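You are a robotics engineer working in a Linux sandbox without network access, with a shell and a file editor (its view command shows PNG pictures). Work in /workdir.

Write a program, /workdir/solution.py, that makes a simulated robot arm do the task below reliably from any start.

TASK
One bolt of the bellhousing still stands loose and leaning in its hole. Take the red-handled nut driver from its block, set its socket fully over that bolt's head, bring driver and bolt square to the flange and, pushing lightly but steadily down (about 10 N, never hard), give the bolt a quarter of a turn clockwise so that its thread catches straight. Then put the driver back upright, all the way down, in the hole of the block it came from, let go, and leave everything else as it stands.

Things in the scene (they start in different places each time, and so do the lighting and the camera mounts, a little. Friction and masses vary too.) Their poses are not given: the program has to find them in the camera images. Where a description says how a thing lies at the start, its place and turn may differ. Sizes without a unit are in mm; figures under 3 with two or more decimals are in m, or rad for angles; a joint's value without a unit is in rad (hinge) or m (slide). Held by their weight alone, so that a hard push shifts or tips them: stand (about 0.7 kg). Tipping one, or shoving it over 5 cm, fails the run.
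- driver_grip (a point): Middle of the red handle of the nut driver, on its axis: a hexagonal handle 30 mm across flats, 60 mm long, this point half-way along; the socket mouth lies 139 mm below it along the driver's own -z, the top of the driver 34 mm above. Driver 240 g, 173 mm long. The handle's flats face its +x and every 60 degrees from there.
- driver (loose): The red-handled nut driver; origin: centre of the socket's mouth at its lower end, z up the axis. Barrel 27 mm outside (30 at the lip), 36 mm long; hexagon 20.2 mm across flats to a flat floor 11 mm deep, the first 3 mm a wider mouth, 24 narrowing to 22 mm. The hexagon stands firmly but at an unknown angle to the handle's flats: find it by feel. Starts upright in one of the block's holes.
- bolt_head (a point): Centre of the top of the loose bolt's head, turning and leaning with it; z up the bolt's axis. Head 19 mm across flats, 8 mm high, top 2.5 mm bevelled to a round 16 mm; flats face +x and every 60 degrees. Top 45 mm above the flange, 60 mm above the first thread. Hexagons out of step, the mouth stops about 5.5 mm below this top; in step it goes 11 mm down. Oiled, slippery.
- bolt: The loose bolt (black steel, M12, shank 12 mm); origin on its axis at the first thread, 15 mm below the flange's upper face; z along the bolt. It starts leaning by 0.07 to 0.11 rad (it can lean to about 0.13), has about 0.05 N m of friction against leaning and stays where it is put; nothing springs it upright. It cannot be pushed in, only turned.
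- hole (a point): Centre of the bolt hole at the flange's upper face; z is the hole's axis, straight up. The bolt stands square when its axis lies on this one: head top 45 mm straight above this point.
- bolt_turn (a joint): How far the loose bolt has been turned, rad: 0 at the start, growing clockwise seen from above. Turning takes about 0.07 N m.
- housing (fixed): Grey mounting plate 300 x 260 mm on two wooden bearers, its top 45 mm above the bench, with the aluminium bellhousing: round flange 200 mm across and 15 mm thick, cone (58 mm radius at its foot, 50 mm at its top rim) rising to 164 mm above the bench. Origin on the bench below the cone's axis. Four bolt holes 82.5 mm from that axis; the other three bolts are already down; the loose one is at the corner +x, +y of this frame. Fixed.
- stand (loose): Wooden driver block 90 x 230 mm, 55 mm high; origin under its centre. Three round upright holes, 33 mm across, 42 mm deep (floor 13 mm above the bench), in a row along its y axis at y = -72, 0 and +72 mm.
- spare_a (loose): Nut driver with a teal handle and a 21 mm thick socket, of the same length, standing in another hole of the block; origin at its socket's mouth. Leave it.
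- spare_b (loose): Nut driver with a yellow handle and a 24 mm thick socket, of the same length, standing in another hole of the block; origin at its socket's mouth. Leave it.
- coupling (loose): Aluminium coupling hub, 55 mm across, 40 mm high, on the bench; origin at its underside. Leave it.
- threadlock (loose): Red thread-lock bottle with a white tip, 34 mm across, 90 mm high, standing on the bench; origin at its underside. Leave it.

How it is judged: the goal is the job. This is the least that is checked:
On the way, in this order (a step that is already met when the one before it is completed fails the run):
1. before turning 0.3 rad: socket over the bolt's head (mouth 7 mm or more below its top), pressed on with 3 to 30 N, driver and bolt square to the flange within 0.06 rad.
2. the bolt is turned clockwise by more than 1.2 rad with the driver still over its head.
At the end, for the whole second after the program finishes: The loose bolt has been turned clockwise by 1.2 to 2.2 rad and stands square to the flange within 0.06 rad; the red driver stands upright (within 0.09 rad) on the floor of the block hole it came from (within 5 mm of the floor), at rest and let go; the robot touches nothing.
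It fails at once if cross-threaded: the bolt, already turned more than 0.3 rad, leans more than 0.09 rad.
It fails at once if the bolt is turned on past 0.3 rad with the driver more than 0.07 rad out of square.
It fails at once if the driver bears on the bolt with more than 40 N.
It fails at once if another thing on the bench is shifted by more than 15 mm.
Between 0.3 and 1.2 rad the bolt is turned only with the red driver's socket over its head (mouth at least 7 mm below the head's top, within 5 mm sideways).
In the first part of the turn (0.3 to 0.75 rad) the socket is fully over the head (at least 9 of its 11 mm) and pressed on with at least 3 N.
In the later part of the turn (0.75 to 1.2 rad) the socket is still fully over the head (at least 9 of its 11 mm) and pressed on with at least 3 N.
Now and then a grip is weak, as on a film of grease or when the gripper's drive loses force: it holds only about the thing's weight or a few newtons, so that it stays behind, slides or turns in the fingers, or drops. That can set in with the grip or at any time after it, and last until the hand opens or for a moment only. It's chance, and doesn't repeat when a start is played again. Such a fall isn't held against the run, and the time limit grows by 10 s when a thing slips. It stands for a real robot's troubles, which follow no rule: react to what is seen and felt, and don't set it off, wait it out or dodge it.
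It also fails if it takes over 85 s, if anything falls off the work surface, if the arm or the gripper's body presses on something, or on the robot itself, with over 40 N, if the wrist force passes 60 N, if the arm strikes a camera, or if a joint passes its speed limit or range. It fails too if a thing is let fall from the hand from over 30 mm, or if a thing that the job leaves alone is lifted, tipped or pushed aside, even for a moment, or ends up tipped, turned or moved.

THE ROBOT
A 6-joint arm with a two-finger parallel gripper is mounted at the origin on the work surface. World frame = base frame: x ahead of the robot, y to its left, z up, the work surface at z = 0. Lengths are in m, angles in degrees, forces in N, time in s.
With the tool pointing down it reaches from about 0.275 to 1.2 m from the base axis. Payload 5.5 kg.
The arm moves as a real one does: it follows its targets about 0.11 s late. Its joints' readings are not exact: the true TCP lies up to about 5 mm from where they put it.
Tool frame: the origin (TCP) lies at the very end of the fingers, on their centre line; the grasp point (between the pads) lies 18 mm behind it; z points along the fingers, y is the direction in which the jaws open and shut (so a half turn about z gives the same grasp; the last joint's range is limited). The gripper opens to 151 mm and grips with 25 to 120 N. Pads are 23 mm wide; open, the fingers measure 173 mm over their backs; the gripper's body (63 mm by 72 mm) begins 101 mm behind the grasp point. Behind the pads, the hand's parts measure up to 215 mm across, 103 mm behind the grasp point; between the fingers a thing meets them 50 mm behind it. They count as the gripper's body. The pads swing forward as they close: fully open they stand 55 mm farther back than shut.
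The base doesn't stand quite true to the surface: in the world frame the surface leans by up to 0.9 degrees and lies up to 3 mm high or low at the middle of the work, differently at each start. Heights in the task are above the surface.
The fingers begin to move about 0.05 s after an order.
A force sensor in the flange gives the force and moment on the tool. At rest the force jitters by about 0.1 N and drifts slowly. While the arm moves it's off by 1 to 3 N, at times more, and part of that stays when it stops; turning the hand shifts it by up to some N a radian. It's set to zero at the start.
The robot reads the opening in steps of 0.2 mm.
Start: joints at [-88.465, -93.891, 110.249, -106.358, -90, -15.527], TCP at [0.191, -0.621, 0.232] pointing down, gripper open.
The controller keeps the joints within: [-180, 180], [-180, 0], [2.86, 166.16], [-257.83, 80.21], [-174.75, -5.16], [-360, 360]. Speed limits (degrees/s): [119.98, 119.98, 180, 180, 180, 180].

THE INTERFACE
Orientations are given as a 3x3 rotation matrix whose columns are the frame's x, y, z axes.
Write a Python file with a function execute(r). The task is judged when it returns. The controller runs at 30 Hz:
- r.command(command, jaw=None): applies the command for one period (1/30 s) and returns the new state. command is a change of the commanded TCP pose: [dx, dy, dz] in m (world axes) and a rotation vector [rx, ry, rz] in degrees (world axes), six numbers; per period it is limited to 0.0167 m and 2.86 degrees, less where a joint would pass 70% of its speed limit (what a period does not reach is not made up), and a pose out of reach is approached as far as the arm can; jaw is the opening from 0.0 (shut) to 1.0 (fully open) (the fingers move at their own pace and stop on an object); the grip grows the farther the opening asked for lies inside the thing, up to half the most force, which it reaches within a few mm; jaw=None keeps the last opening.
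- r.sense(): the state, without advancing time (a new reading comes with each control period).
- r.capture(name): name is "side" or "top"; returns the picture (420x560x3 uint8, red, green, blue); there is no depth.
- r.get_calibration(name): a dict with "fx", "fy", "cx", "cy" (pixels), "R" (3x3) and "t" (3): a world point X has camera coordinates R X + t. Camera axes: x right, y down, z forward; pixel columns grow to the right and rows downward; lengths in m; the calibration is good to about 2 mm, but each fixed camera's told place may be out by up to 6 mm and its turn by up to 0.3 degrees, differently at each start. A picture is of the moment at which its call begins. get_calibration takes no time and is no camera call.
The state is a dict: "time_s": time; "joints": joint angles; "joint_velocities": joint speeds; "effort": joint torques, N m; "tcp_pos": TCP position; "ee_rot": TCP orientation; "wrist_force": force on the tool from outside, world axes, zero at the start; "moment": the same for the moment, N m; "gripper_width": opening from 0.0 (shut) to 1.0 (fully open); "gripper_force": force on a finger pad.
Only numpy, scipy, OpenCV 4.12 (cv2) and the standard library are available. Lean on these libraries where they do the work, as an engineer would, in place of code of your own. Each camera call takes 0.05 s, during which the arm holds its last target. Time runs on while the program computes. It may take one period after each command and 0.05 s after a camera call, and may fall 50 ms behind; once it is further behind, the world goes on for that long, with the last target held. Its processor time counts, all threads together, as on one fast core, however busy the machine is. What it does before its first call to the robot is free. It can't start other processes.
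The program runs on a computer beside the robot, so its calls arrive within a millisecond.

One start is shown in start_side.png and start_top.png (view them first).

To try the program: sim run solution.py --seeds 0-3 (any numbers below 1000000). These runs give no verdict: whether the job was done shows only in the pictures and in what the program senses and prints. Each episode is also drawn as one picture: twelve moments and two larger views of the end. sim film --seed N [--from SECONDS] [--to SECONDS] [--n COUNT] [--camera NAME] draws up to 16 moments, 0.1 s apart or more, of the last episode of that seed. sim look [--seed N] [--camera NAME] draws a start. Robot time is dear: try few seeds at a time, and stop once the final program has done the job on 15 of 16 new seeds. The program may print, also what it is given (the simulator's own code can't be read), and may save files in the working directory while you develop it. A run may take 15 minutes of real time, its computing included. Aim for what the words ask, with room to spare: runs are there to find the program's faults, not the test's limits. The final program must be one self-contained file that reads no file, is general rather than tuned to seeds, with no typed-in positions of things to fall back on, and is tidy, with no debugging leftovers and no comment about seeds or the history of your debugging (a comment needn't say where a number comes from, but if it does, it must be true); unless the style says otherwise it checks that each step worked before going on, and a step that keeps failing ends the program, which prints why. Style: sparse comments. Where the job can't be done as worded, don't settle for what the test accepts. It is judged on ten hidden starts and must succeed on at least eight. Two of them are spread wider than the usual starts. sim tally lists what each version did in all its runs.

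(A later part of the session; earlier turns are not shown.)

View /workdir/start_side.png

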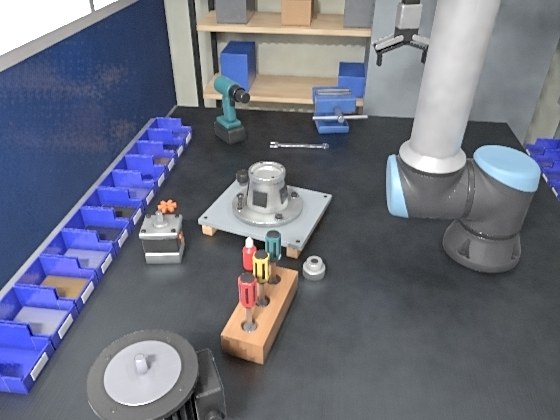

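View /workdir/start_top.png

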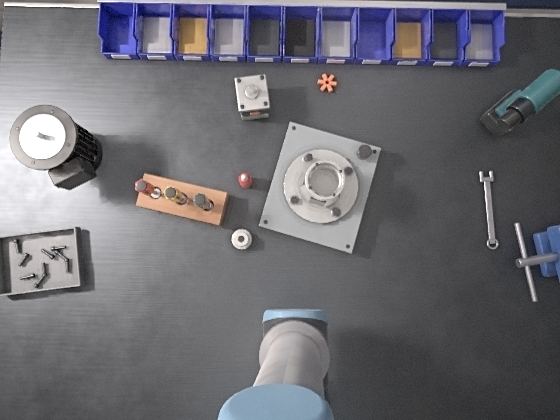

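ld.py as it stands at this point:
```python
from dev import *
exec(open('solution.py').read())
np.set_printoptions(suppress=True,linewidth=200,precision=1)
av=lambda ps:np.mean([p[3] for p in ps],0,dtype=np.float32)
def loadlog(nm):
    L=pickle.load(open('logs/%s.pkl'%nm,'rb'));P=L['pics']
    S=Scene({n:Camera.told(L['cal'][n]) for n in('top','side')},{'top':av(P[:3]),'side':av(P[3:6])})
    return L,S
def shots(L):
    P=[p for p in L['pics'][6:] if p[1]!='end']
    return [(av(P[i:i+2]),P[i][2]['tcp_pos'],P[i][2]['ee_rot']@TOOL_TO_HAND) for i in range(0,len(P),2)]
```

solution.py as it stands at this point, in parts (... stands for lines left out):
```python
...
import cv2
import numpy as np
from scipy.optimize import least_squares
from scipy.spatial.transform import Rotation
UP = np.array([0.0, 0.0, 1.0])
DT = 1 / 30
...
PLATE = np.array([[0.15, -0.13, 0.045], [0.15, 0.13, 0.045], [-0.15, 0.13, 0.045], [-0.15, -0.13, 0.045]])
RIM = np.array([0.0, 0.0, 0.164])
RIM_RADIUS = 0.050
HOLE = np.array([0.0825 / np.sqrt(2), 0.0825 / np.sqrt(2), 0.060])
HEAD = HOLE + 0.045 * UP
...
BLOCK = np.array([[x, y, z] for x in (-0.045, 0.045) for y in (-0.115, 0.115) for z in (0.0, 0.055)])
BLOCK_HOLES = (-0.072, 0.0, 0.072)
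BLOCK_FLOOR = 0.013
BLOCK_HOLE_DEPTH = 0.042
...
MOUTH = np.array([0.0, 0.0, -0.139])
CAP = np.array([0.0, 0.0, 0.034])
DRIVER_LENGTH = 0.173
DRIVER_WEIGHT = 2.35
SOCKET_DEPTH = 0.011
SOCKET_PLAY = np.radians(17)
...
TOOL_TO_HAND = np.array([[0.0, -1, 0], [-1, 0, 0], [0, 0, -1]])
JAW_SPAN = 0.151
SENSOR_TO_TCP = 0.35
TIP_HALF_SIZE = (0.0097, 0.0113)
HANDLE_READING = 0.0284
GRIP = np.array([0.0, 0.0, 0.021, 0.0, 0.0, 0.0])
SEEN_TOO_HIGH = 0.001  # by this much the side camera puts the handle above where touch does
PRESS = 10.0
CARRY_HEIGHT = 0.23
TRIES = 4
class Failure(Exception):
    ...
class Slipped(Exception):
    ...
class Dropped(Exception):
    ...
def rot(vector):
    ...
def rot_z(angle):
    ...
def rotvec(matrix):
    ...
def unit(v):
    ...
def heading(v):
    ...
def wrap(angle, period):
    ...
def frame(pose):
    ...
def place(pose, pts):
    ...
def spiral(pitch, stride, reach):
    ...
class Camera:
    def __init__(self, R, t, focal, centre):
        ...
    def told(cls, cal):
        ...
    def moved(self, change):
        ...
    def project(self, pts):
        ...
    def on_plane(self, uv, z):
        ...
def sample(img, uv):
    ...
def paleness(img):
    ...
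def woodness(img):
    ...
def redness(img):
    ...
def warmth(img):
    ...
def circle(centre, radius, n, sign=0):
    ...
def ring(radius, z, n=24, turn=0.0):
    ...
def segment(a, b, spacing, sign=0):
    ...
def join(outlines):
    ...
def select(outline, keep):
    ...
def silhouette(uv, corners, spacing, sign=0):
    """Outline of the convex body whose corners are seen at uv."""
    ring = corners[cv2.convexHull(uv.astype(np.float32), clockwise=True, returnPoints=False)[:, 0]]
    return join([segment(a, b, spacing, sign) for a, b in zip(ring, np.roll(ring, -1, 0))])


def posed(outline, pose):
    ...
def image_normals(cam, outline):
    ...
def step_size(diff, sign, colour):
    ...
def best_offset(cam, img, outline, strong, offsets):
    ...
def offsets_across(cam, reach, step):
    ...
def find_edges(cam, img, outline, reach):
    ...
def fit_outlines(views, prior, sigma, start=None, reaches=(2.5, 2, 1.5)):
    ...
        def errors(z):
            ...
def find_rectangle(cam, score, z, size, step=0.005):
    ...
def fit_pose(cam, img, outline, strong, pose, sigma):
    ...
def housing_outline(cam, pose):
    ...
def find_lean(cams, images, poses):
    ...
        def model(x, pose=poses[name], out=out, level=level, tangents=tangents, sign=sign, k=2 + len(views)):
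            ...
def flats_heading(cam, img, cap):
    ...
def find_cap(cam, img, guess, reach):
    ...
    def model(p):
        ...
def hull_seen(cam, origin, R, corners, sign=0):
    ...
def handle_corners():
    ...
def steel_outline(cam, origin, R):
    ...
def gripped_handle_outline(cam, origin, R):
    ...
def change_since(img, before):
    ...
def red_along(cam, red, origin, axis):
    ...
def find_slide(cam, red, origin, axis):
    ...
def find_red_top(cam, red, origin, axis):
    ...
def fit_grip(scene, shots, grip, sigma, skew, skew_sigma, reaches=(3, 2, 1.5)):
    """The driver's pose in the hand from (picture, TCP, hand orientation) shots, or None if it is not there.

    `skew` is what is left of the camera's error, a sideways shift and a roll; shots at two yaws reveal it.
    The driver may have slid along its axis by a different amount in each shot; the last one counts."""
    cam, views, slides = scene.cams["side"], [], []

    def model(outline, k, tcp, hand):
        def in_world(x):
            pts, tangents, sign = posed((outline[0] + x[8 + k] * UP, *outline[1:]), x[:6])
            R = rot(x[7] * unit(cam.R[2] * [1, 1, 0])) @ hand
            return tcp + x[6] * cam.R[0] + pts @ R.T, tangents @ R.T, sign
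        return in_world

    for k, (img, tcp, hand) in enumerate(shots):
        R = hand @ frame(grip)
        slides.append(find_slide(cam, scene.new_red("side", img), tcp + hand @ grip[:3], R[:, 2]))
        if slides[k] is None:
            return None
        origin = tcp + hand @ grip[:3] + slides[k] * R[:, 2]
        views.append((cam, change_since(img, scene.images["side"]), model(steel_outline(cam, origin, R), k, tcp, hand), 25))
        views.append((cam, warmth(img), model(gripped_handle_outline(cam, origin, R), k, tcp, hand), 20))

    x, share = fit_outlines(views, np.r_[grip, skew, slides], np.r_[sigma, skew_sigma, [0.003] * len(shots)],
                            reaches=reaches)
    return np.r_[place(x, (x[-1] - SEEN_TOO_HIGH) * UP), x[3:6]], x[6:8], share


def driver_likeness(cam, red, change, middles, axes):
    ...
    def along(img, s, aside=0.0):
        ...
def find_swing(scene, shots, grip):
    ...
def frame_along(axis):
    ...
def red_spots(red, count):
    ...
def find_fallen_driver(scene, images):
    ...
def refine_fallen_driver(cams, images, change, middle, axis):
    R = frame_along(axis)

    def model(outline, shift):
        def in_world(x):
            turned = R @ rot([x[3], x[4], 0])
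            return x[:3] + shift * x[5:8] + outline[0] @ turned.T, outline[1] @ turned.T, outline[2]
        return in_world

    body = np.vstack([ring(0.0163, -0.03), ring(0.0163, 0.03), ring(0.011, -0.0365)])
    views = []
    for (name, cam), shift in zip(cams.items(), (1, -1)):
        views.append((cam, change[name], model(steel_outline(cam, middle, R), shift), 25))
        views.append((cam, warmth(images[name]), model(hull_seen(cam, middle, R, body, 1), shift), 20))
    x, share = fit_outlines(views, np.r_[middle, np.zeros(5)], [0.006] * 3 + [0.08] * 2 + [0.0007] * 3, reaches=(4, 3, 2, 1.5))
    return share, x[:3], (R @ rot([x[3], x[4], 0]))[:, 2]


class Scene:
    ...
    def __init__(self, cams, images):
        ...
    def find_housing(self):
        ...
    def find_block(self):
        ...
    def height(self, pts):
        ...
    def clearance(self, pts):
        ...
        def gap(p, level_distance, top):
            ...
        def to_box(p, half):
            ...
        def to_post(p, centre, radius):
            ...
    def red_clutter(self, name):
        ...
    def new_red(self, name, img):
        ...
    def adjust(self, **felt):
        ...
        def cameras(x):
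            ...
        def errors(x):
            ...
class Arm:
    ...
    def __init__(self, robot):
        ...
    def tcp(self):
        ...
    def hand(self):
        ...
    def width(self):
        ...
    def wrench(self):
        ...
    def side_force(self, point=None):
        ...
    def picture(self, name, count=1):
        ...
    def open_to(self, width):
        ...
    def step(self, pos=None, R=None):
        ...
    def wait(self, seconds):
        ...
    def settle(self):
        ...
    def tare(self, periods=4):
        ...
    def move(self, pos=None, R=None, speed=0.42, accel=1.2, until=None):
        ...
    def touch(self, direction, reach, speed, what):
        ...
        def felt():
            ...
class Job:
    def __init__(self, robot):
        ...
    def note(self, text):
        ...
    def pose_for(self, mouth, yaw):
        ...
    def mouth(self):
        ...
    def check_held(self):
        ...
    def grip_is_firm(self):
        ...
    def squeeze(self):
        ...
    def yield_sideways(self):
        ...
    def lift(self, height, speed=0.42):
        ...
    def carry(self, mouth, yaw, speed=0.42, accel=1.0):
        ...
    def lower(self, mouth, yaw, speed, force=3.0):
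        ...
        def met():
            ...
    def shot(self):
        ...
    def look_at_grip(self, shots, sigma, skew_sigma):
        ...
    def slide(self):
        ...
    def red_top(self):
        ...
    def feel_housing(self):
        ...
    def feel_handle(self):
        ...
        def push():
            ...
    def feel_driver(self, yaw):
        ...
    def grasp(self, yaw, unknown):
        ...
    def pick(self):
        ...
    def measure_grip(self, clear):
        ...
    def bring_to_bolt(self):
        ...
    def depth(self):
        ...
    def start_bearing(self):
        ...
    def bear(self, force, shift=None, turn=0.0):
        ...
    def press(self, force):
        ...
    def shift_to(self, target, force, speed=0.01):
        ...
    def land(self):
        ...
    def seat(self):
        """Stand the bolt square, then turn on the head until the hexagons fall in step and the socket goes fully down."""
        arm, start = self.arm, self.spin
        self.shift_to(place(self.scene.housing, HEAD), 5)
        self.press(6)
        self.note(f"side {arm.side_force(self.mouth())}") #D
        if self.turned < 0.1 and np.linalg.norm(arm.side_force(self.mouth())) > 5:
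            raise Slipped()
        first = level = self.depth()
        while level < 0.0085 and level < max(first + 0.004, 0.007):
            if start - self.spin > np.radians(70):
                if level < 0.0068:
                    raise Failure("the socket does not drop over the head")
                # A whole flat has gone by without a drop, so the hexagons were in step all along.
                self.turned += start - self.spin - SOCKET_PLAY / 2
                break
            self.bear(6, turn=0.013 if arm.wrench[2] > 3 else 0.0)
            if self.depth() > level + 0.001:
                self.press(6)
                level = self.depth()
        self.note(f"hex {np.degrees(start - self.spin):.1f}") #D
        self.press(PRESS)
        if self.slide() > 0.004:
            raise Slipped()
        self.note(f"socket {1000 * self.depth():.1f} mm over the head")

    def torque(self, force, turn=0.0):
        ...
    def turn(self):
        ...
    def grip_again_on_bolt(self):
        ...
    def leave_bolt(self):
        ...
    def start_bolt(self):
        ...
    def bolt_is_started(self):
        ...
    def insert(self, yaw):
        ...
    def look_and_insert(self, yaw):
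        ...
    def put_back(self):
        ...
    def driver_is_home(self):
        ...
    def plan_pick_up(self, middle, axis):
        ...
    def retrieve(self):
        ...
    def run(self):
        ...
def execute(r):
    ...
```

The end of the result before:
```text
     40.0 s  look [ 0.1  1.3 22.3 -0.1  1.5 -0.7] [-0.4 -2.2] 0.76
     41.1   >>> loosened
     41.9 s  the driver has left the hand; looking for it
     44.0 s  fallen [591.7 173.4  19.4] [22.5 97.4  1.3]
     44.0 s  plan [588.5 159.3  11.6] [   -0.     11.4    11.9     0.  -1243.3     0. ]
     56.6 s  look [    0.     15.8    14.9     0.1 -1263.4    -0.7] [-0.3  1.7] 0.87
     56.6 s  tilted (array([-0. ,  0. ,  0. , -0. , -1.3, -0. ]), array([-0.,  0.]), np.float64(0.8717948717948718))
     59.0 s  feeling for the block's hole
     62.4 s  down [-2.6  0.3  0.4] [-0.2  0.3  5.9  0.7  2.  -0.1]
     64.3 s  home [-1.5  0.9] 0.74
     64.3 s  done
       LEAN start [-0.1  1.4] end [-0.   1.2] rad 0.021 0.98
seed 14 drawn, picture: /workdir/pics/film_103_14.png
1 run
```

```bash
cd /workdir && cat > b.sh <<'E'
cat p1_base.py p2_vis.py p3_arm.py p4_job.py > debug_build.py
grep -v '#D$' debug_build.py > solution.py
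E
sed -i 's#/workdir/solution.py#/workdir/debug_build.py#' run.py inj.py; sed -i "s#'solution.py'#'debug_build.py'#" ld.py
sh b.sh; python3 -m pyflakes solution.py 2>&1 | head; awk 'length>120{print FILENAME": "FNR": "length}' solution.py; grep -n '#' solution.py; python3 - <<'E'
import ast,re
s=open('/workdir/solution.py').read();t=ast.parse(s)
names=[n.name for n in ast.walk(t) if isinstance(n,(ast.FunctionDef,ast.ClassDef))]+[x.id for n in t.body if isinstance(n,ast.Assign) for x in n.targets]
print('unused',[n for n in set(names) if len(re.findall(r'\b'+n+r'\b',s))<2])
for f in ast.walk(t):
    if isinstance(f,ast.FunctionDef):
        st={n.id for n in ast.walk(f) if isinstance(n,ast.Name) and isinstance(n.ctx,ast.Store)}|{a.arg for a in f.args.args}
        ld={n.id for n in ast.walk(f) if isinstance(n,ast.Name) and isinstance(n.ctx,ast.Load)}
        if st-ld-{'_'}: print(f.name,st-ld)
at=[n for n in ast.walk(t) if isinstance(n,ast.Attribute)]
print({n.attr for n in at if isinstance(n.ctx,ast.Store)}-{n.attr for n in at if isinstance(n.ctx,ast.Load)})
E
grep -n 'note(' solution.py
```

```text
solution.py: 421: 124
solution.py: 499: 127
solution.py: 1021: 122
10:# Housing frame
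17:# Block frame
23:# Driver frame: origin in the middle of the handle, z up the axis, x through a flat
31:# Hand frame: origin at the TCP, z from the fingertips to the wrist, x along the jaws' travel
39:SEEN_TOO_HIGH = 0.001  # by this much the side camera puts the handle above where touch does
98:# ---------------------------------------------------------------- image measurement
148:# An outline is (points, tangents, signs), anticlockwise as seen; sign +1: brighter inside, -1: darker, 0: either.
276:            # Of a near side the lower edge shows, but only between the bearers.
318:    # Only red pixels count: another handle may stand in front.
616:# ---------------------------------------------------------------- arm
713:# ---------------------------------------------------------------- job
732:    # -- the held driver
807:    # -- finding things by touch
844:                # The first touch is a knock that rings both ways; only the steady push tells the side.
870:    # -- taking the driver
890:            # Too wide a grip means the pads are askew to the flats; which way is found by trying.
929:        # With the jaws along the lean, the pads draw the bolt upright without relying on friction.
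951:    # -- on the bolt
967:            # The arm gives under load; keep its measured place on the commanded line.
978:        # Sinking under load suggests that the handle slides up between the pads.
1017:        # Going a little past the middle first takes up the play and the pads' give.
1032:                # A whole flat has gone by without a drop, so the hexagons were in step all along.
1059:                # The load is gone: the socket drops only now, and has not been driving the bolt.
1129:    # -- putting the driver back
1179:            # A tilt toward the camera shows only in the driver's length, so only a large one is believed.
1209:    # -- after a drop
1267:            # A narrow grip has caught only the handle's edge.
1273:        # The hand leans out across the row of holes, away from the base.
unused ['execute']
set()
729:    def note(self, text):
792:            self.note("the side camera does not show the driver; going by feel")
916:            self.note("the grip is weak; gripping again")
1042:        self.note(f"socket {1000 * self.depth():.1f} mm over the head")
1075:        self.note(f"bolt turned by {np.degrees(self.turned):.0f} degrees")
1080:        self.note("the driver slips; gripping again")
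1140:            self.note("feeling for the block's hole")
1239:        self.note("the driver has left the hand; looking for it")
1298:                return self.note("done")
```

```bash
cd /workdir && python3 - <<'E'
def edit(f,pairs):
    s=open(f).read()
    for a,b in pairs:
        assert s.count(a)==1,(s.count(a),a)
        s=s.replace(a,b)
    open(f,'w').write(s)
edit('p2_vis.py',[("""    ring = corners[cv2""","""    hull = corners[cv2"""),("zip(ring, np.roll(ring, -1, 0))","zip(hull, np.roll(hull, -1, 0))"),
("""        views.append((cam, change_since(img, scene.images["side"]), model(steel_outline(cam, origin, R), k, tcp, hand), 25))
""","""        change = change_since(img, scene.images["side"])
        views.append((cam, change, model(steel_outline(cam, origin, R), k, tcp, hand), 25))
"""),
("""    x, share = fit_outlines(views, np.r_[middle, np.zeros(5)], [0.006] * 3 + [0.08] * 2 + [0.0007] * 3, reaches=(4, 3, 2, 1.5))
""","""    sigma = [0.006] * 3 + [0.08] * 2 + [0.0007] * 3
    x, share = fit_outlines(views, np.r_[middle, np.zeros(5)], sigma, reaches=(4, 3, 2, 1.5))
"""),
('''    """The driver's pose in the hand from (picture, TCP, hand orientation) shots, or None if it is not there.
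''','''    """The driver's pose in the hand, the skew and the share seen, from (picture, TCP, hand) shots; or None.
''')])
edit('p4_job.py',[('''"""Stand the bolt square, then turn on the head until the hexagons fall in step and the socket goes fully down."""''','''"""Stand the bolt square, then turn on the head until the hexagons fall in step and the socket drops."""''')])
E
sh b.sh; awk 'length>120' solution.py; python3 - <<'E'
from ld import *
d=pickle.load(open('data/c20.pkl','rb'))
for n in('side','top'):
    c=Camera.told(d[n+'_cal']);print(n,c.pos*1e3)
    for p in([.33,.6,.186],[.72,.6,.186],[.33,.6,.05],[.72,.55,.05],[.33,.1,.186],[.75,.1,.186],[.36,-.42,.1],[.75,-.42,.1],[.8,-.3,.33]): print('  ',p,c.project(np.array(p)))
E
```

```bash
cd /workdir && sim run solution.py --seeds 200-203 2>&1 | cut -c1-170
```

```text
side [ 416.8 1007.5  759. ]
   [0.33, 0.6, 0.186] [373.5 396.2]
   [0.72, 0.6, 0.186] [108.7 368.5]
   [0.33, 0.6, 0.05] [363.4 448.7]
   [0.72, 0.55, 0.05] [136.9 394.8]
   [0.33, 0.1, 0.186] [362.5 205.5]
   [0.75, 0.1, 0.186] [184.8 194.1]
   [0.36, -0.42, 0.1] [345.9 142.8]
   [0.75, -0.42, 0.1] [231. 137.]
   [0.8, -0.3, 0.33] [201.5  80.6]
top [ 374.6   50.  1241.6]
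   [0.33, 0.6, 0.186] [ 39.3 286.4]
   [0.72, 0.6, 0.186] [ 55.6 124. ]
   [0.33, 0.6, 0.05] [ 66.5 284.9]
   [0.72, 0.55, 0.05] [ 98.  140.7]
   [0.33, 0.1, 0.186] [255.4 292.3]
   [0.75, 0.1, 0.186] [261.1 116.9]
   [0.36, -0.42, 0.1] [466.5 284.3]
   [0.75, -0.42, 0.1] [461.3 132.8]
   [0.8, -0.3, 0.33] [447.4  75.5]
```

```text
seed 200: ran (48.13 s, 0.42 s of it while the program computed)
  peaks (forces smoothed over 0.04 s; joint_speed as a share of its limit): {'wrist_N': 21.13, 'joint_speed': 0.43}
  printed:
     31.9 s  socket 10.8 mm over the head
     36.5 s  bolt turned by 90 degrees
     46.7 s  done
seed 201: ran (45.31 s, 0.29 s of it while the program computed)
  peaks (forces smoothed over 0.04 s; joint_speed as a share of its limit): {'wrist_N': 21.95, 'joint_speed': 0.61}
  printed:
     29.8 s  socket 10.5 mm over the head
     34.2 s  bolt turned by 91 degrees
     43.9 s  done
seed 202: ran (49.1 s, 0.45 s of it while the program computed)
  peaks (forces smoothed over 0.04 s; joint_speed as a share of its limit): {'wrist_N': 18.45, 'joint_speed': 0.43}
  printed:
     32.5 s  socket 10.8 mm over the head
     37.2 s  bolt turned by 91 degrees
     47.6 s  done
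seed 203: ran (47.22 s, 0.33 s of it while the program computed)
  peaks (forces smoothed over 0.04 s; joint_speed as a share of its limit): {'wrist_N': 18.6, 'joint_speed': 0.45}
  printed:
     30.6 s  socket 10.9 mm over the head
     35.5 s  bolt turned by 90 degrees
     45.8 s  done
seed 200 drawn, picture: /workdir/pics/film_107_200.png
seed 201 drawn, picture: /workdir/pics/film_107_201.png
seed 202 drawn, picture: /workdir/pics/film_107_202.png
seed 203 drawn, picture: /workdir/pics/film_107_203.png
4 run
```

View /workdir/pics/film_107_201.png

```bash
cd /workdir && sim run solution.py --seeds 204-207 2>&1 | cut -c1-170
```

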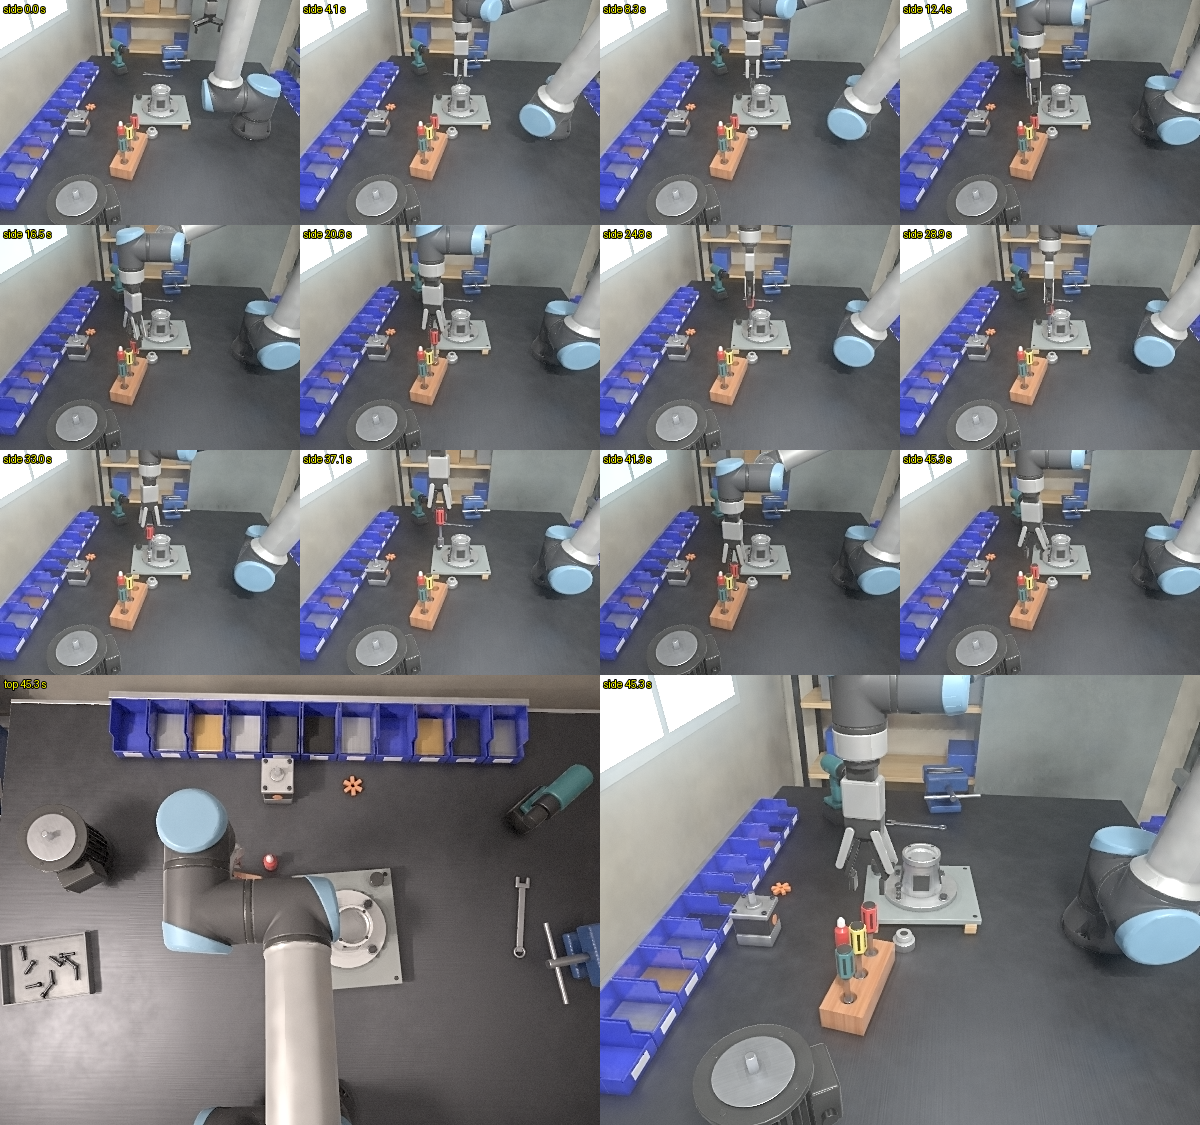

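```text
seed 204: ran (49.92 s, 0.37 s of it while the program computed)
  peaks (forces smoothed over 0.04 s; joint_speed as a share of its limit): {'wrist_N': 16.83, 'joint_speed': 0.43}
  printed:
     33.7 s  socket 10.7 mm over the head
     38.1 s  bolt turned by 91 degrees
     48.5 s  done
seed 205: ran (49.94 s, 0.39 s of it while the program computed)
  peaks (forces smoothed over 0.04 s; joint_speed as a share of its limit): {'wrist_N': 22.98, 'joint_speed': 0.43}
  printed:
     21.3 s  the grip is weak; gripping again
     33.7 s  socket 10.7 mm over the head
     38.5 s  bolt turned by 91 degrees
     48.5 s  done
seed 206: ran (49.32 s, 0.4 s of it while the program computed)
  peaks (forces smoothed over 0.04 s; joint_speed as a share of its limit): {'wrist_N': 22.65, 'joint_speed': 0.43}
  printed:
     32.8 s  socket 10.7 mm over the head
     37.6 s  bolt turned by 90 degrees
     47.9 s  done
seed 207: ran (47.73 s, 0.38 s of it while the program computed)
  peaks (forces smoothed over 0.04 s; joint_speed as a share of its limit): {'wrist_N': 20.66, 'joint_speed': 0.53}
  printed:
     31.1 s  socket 10.9 mm over the head
     35.8 s  bolt turned by 91 degrees
     46.3 s  done
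seed 204 drawn, picture: /workdir/pics/film_111_204.png
seed 205 drawn, picture: /workdir/pics/film_111_205.png
seed 206 drawn, picture: /workdir/pics/film_111_206.png
seed 207 drawn, picture: /workdir/pics/film_111_207.png
4 run
```

```bash
cd /workdir && sim film --seed 205 --from 19 --to 24.5 --n 12 --camera side; sim run solution.py --seeds 208-211 2>&1 | cut -c1-170
```

```text
picture: /workdir/pics/part_3_205.png
seed 208: ran (47.96 s, 0.34 s of it while the program computed)
  peaks (forces smoothed over 0.04 s; joint_speed as a share of its limit): {'wrist_N': 18.13, 'joint_speed': 0.43}
  printed:
     31.7 s  socket 10.8 mm over the head
     36.4 s  bolt turned by 90 degrees
     46.5 s  done
seed 209: ran (50.29 s, 0.38 s of it while the program computed)
  peaks (forces smoothed over 0.04 s; joint_speed as a share of its limit): {'wrist_N': 20.01, 'joint_speed': 0.55}
  printed:
     33.2 s  socket 10.9 mm over the head
     38.0 s  bolt turned by 91 degrees
     48.8 s  done
seed 210: ran (49.58 s, 0.37 s of it while the program computed)
  peaks (forces smoothed over 0.04 s; joint_speed as a share of its limit): {'wrist_N': 18.42, 'joint_speed': 0.43}
  printed:
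     32.9 s  socket 10.9 mm over the head
     37.5 s  bolt turned by 90 degrees
     48.1 s  done
seed 211: ran (50.28 s, 0.36 s of it while the program computed)
  peaks (forces smoothed over 0.04 s; joint_speed as a share of its limit): {'wrist_N': 14.65, 'joint_speed': 0.56}
  printed:
     21.6 s  the grip is weak; gripping again
     34.2 s  socket 11.0 mm over the head
     38.8 s  bolt turned by 90 degrees
     48.8 s  done
seed 208 drawn, picture: /workdir/pics/film_115_208.png
seed 209 drawn, picture: /workdir/pics/film_115_209.png
seed 210 drawn, picture: /workdir/pics/film_115_210.png
seed 211 drawn, picture: /workdir/pics/film_115_211.png
4 run
```

View /workdir/pics/part_3_205.png

```bash
cd /workdir && sim run solution.py --seeds 212-215 2>&1 | cut -c1-170; sim tally | tail -4
```

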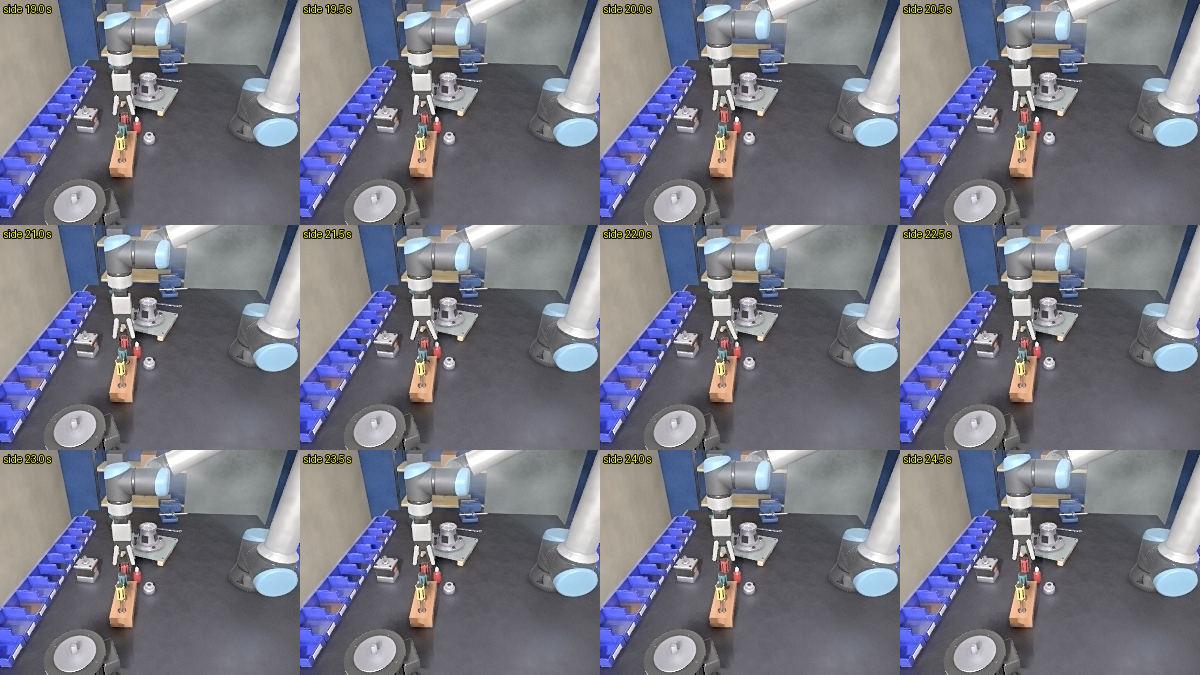

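```text
seed 212: ran (49.01 s, 0.39 s of it while the program computed)
  peaks (forces smoothed over 0.04 s; joint_speed as a share of its limit): {'wrist_N': 20.45, 'joint_speed': 0.51}
  printed:
     32.8 s  socket 10.8 mm over the head
     37.6 s  bolt turned by 90 degrees
     47.6 s  done
seed 213: ran (49.88 s, 0.59 s of it while the program computed)
  peaks (forces smoothed over 0.04 s; joint_speed as a share of its limit): {'wrist_N': 15.79, 'joint_speed': 0.6}
  printed:
     33.3 s  socket 10.7 mm over the head
     38.2 s  bolt turned by 90 degrees
     48.4 s  done
seed 214: ran (51.68 s, 0.39 s of it while the program computed)
  peaks (forces smoothed over 0.04 s; joint_speed as a share of its limit): {'wrist_N': 19.56, 'joint_speed': 0.66}
  printed:
     22.2 s  the grip is weak; gripping again
     35.7 s  socket 10.5 mm over the head
     40.3 s  bolt turned by 90 degrees
     50.2 s  done
seed 215: ran (51.8 s, 0.38 s of it while the program computed)
  peaks (forces smoothed over 0.04 s; joint_speed as a share of its limit): {'wrist_N': 17.23, 'joint_speed': 0.43}
  printed:
     36.0 s  socket 10.8 mm over the head
     40.3 s  bolt turned by 91 degrees
     50.4 s  done
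seed 212 drawn, picture: /workdir/pics/film_119_212.png
seed 213 drawn, picture: /workdir/pics/film_119_213.png
seed 214 drawn, picture: /workdir/pics/film_119_214.png
seed 215 drawn, picture: /workdir/pics/film_119_215.png
4 run
version 8, ex3.py: 4 runs, on seeds 2-3,5,7; peak wrist force 20 N, highest fall 0 mm, largest shift of a thing to be left alone 678 mm
version 9, run.py: 12 runs, on seeds 2-3,8-17; peak wrist force 21 N, highest fall 0 mm, largest shift of a thing to be left alone 2 mm
version 10, inj.py: 15 runs, on seeds 10-11,13-14; peak wrist force 23 N, highest fall 195 mm, largest shift of a thing to be left alone 531 mm
version 11, solution.py as it stands: 16 runs, on seeds 200-215; peak wrist force 23 N, highest fall 0 mm, largest shift of a thing to be left alone 1 mm
```

```bash
cd /workdir && python3 - <<'E'
import cv2,glob,numpy as np
ims=[]
for s in range(200,216):
    im=cv2.imread(glob.glob('pics/film_*_%d.png'%s)[0])[675:,600:]
    im=cv2.resize(im[110:420,110:420],(480,480),interpolation=cv2.INTER_CUBIC);cv2.putText(im,str(s),(5,470),0,.8,(0,255,255),2);ims.append(im)
cv2.imwrite('pics/t.png',np.vstack([np.hstack(ims[i:i+4]) for i in range(0,16,4)]))
E
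grep -nE 'open\(|import |seed|#D' solution.py; wc -l solution.py
```

View /workdir/pics/t.png

```text
2:import cv2
3:import numpy as np
4:from scipy.optimize import least_squares
5:from scipy.spatial.transform import Rotation
1308 solution.py
```

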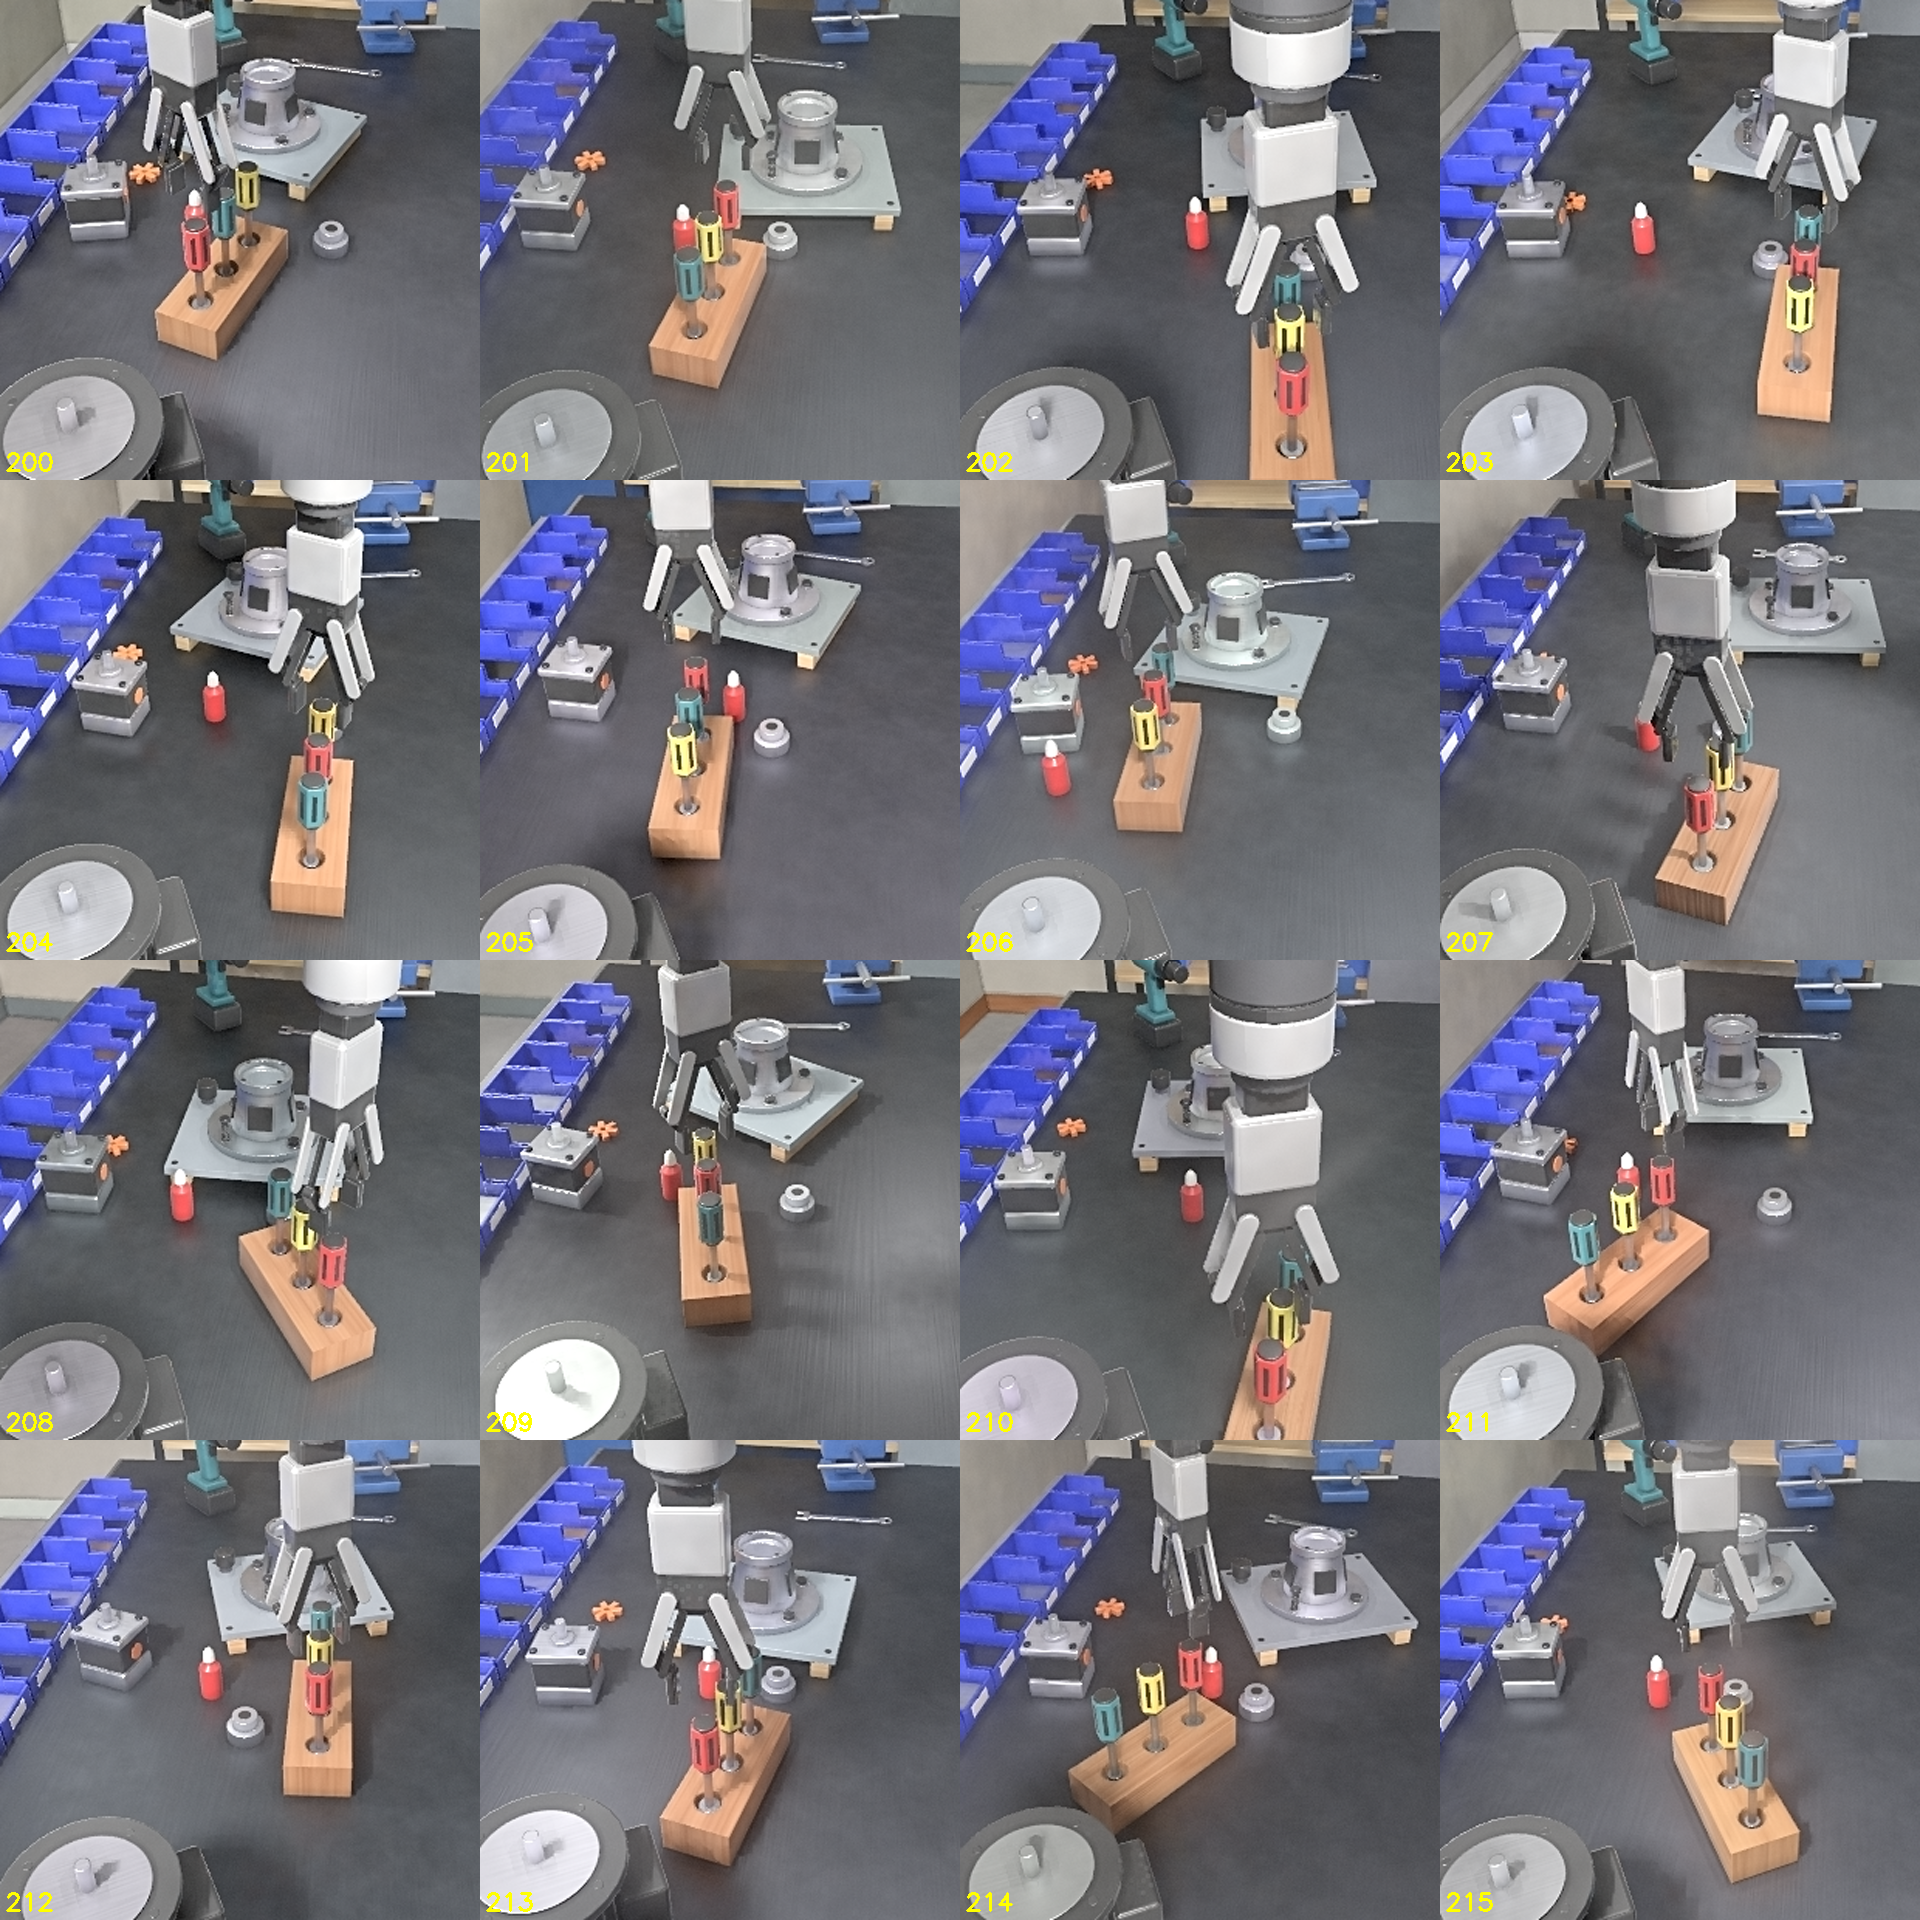

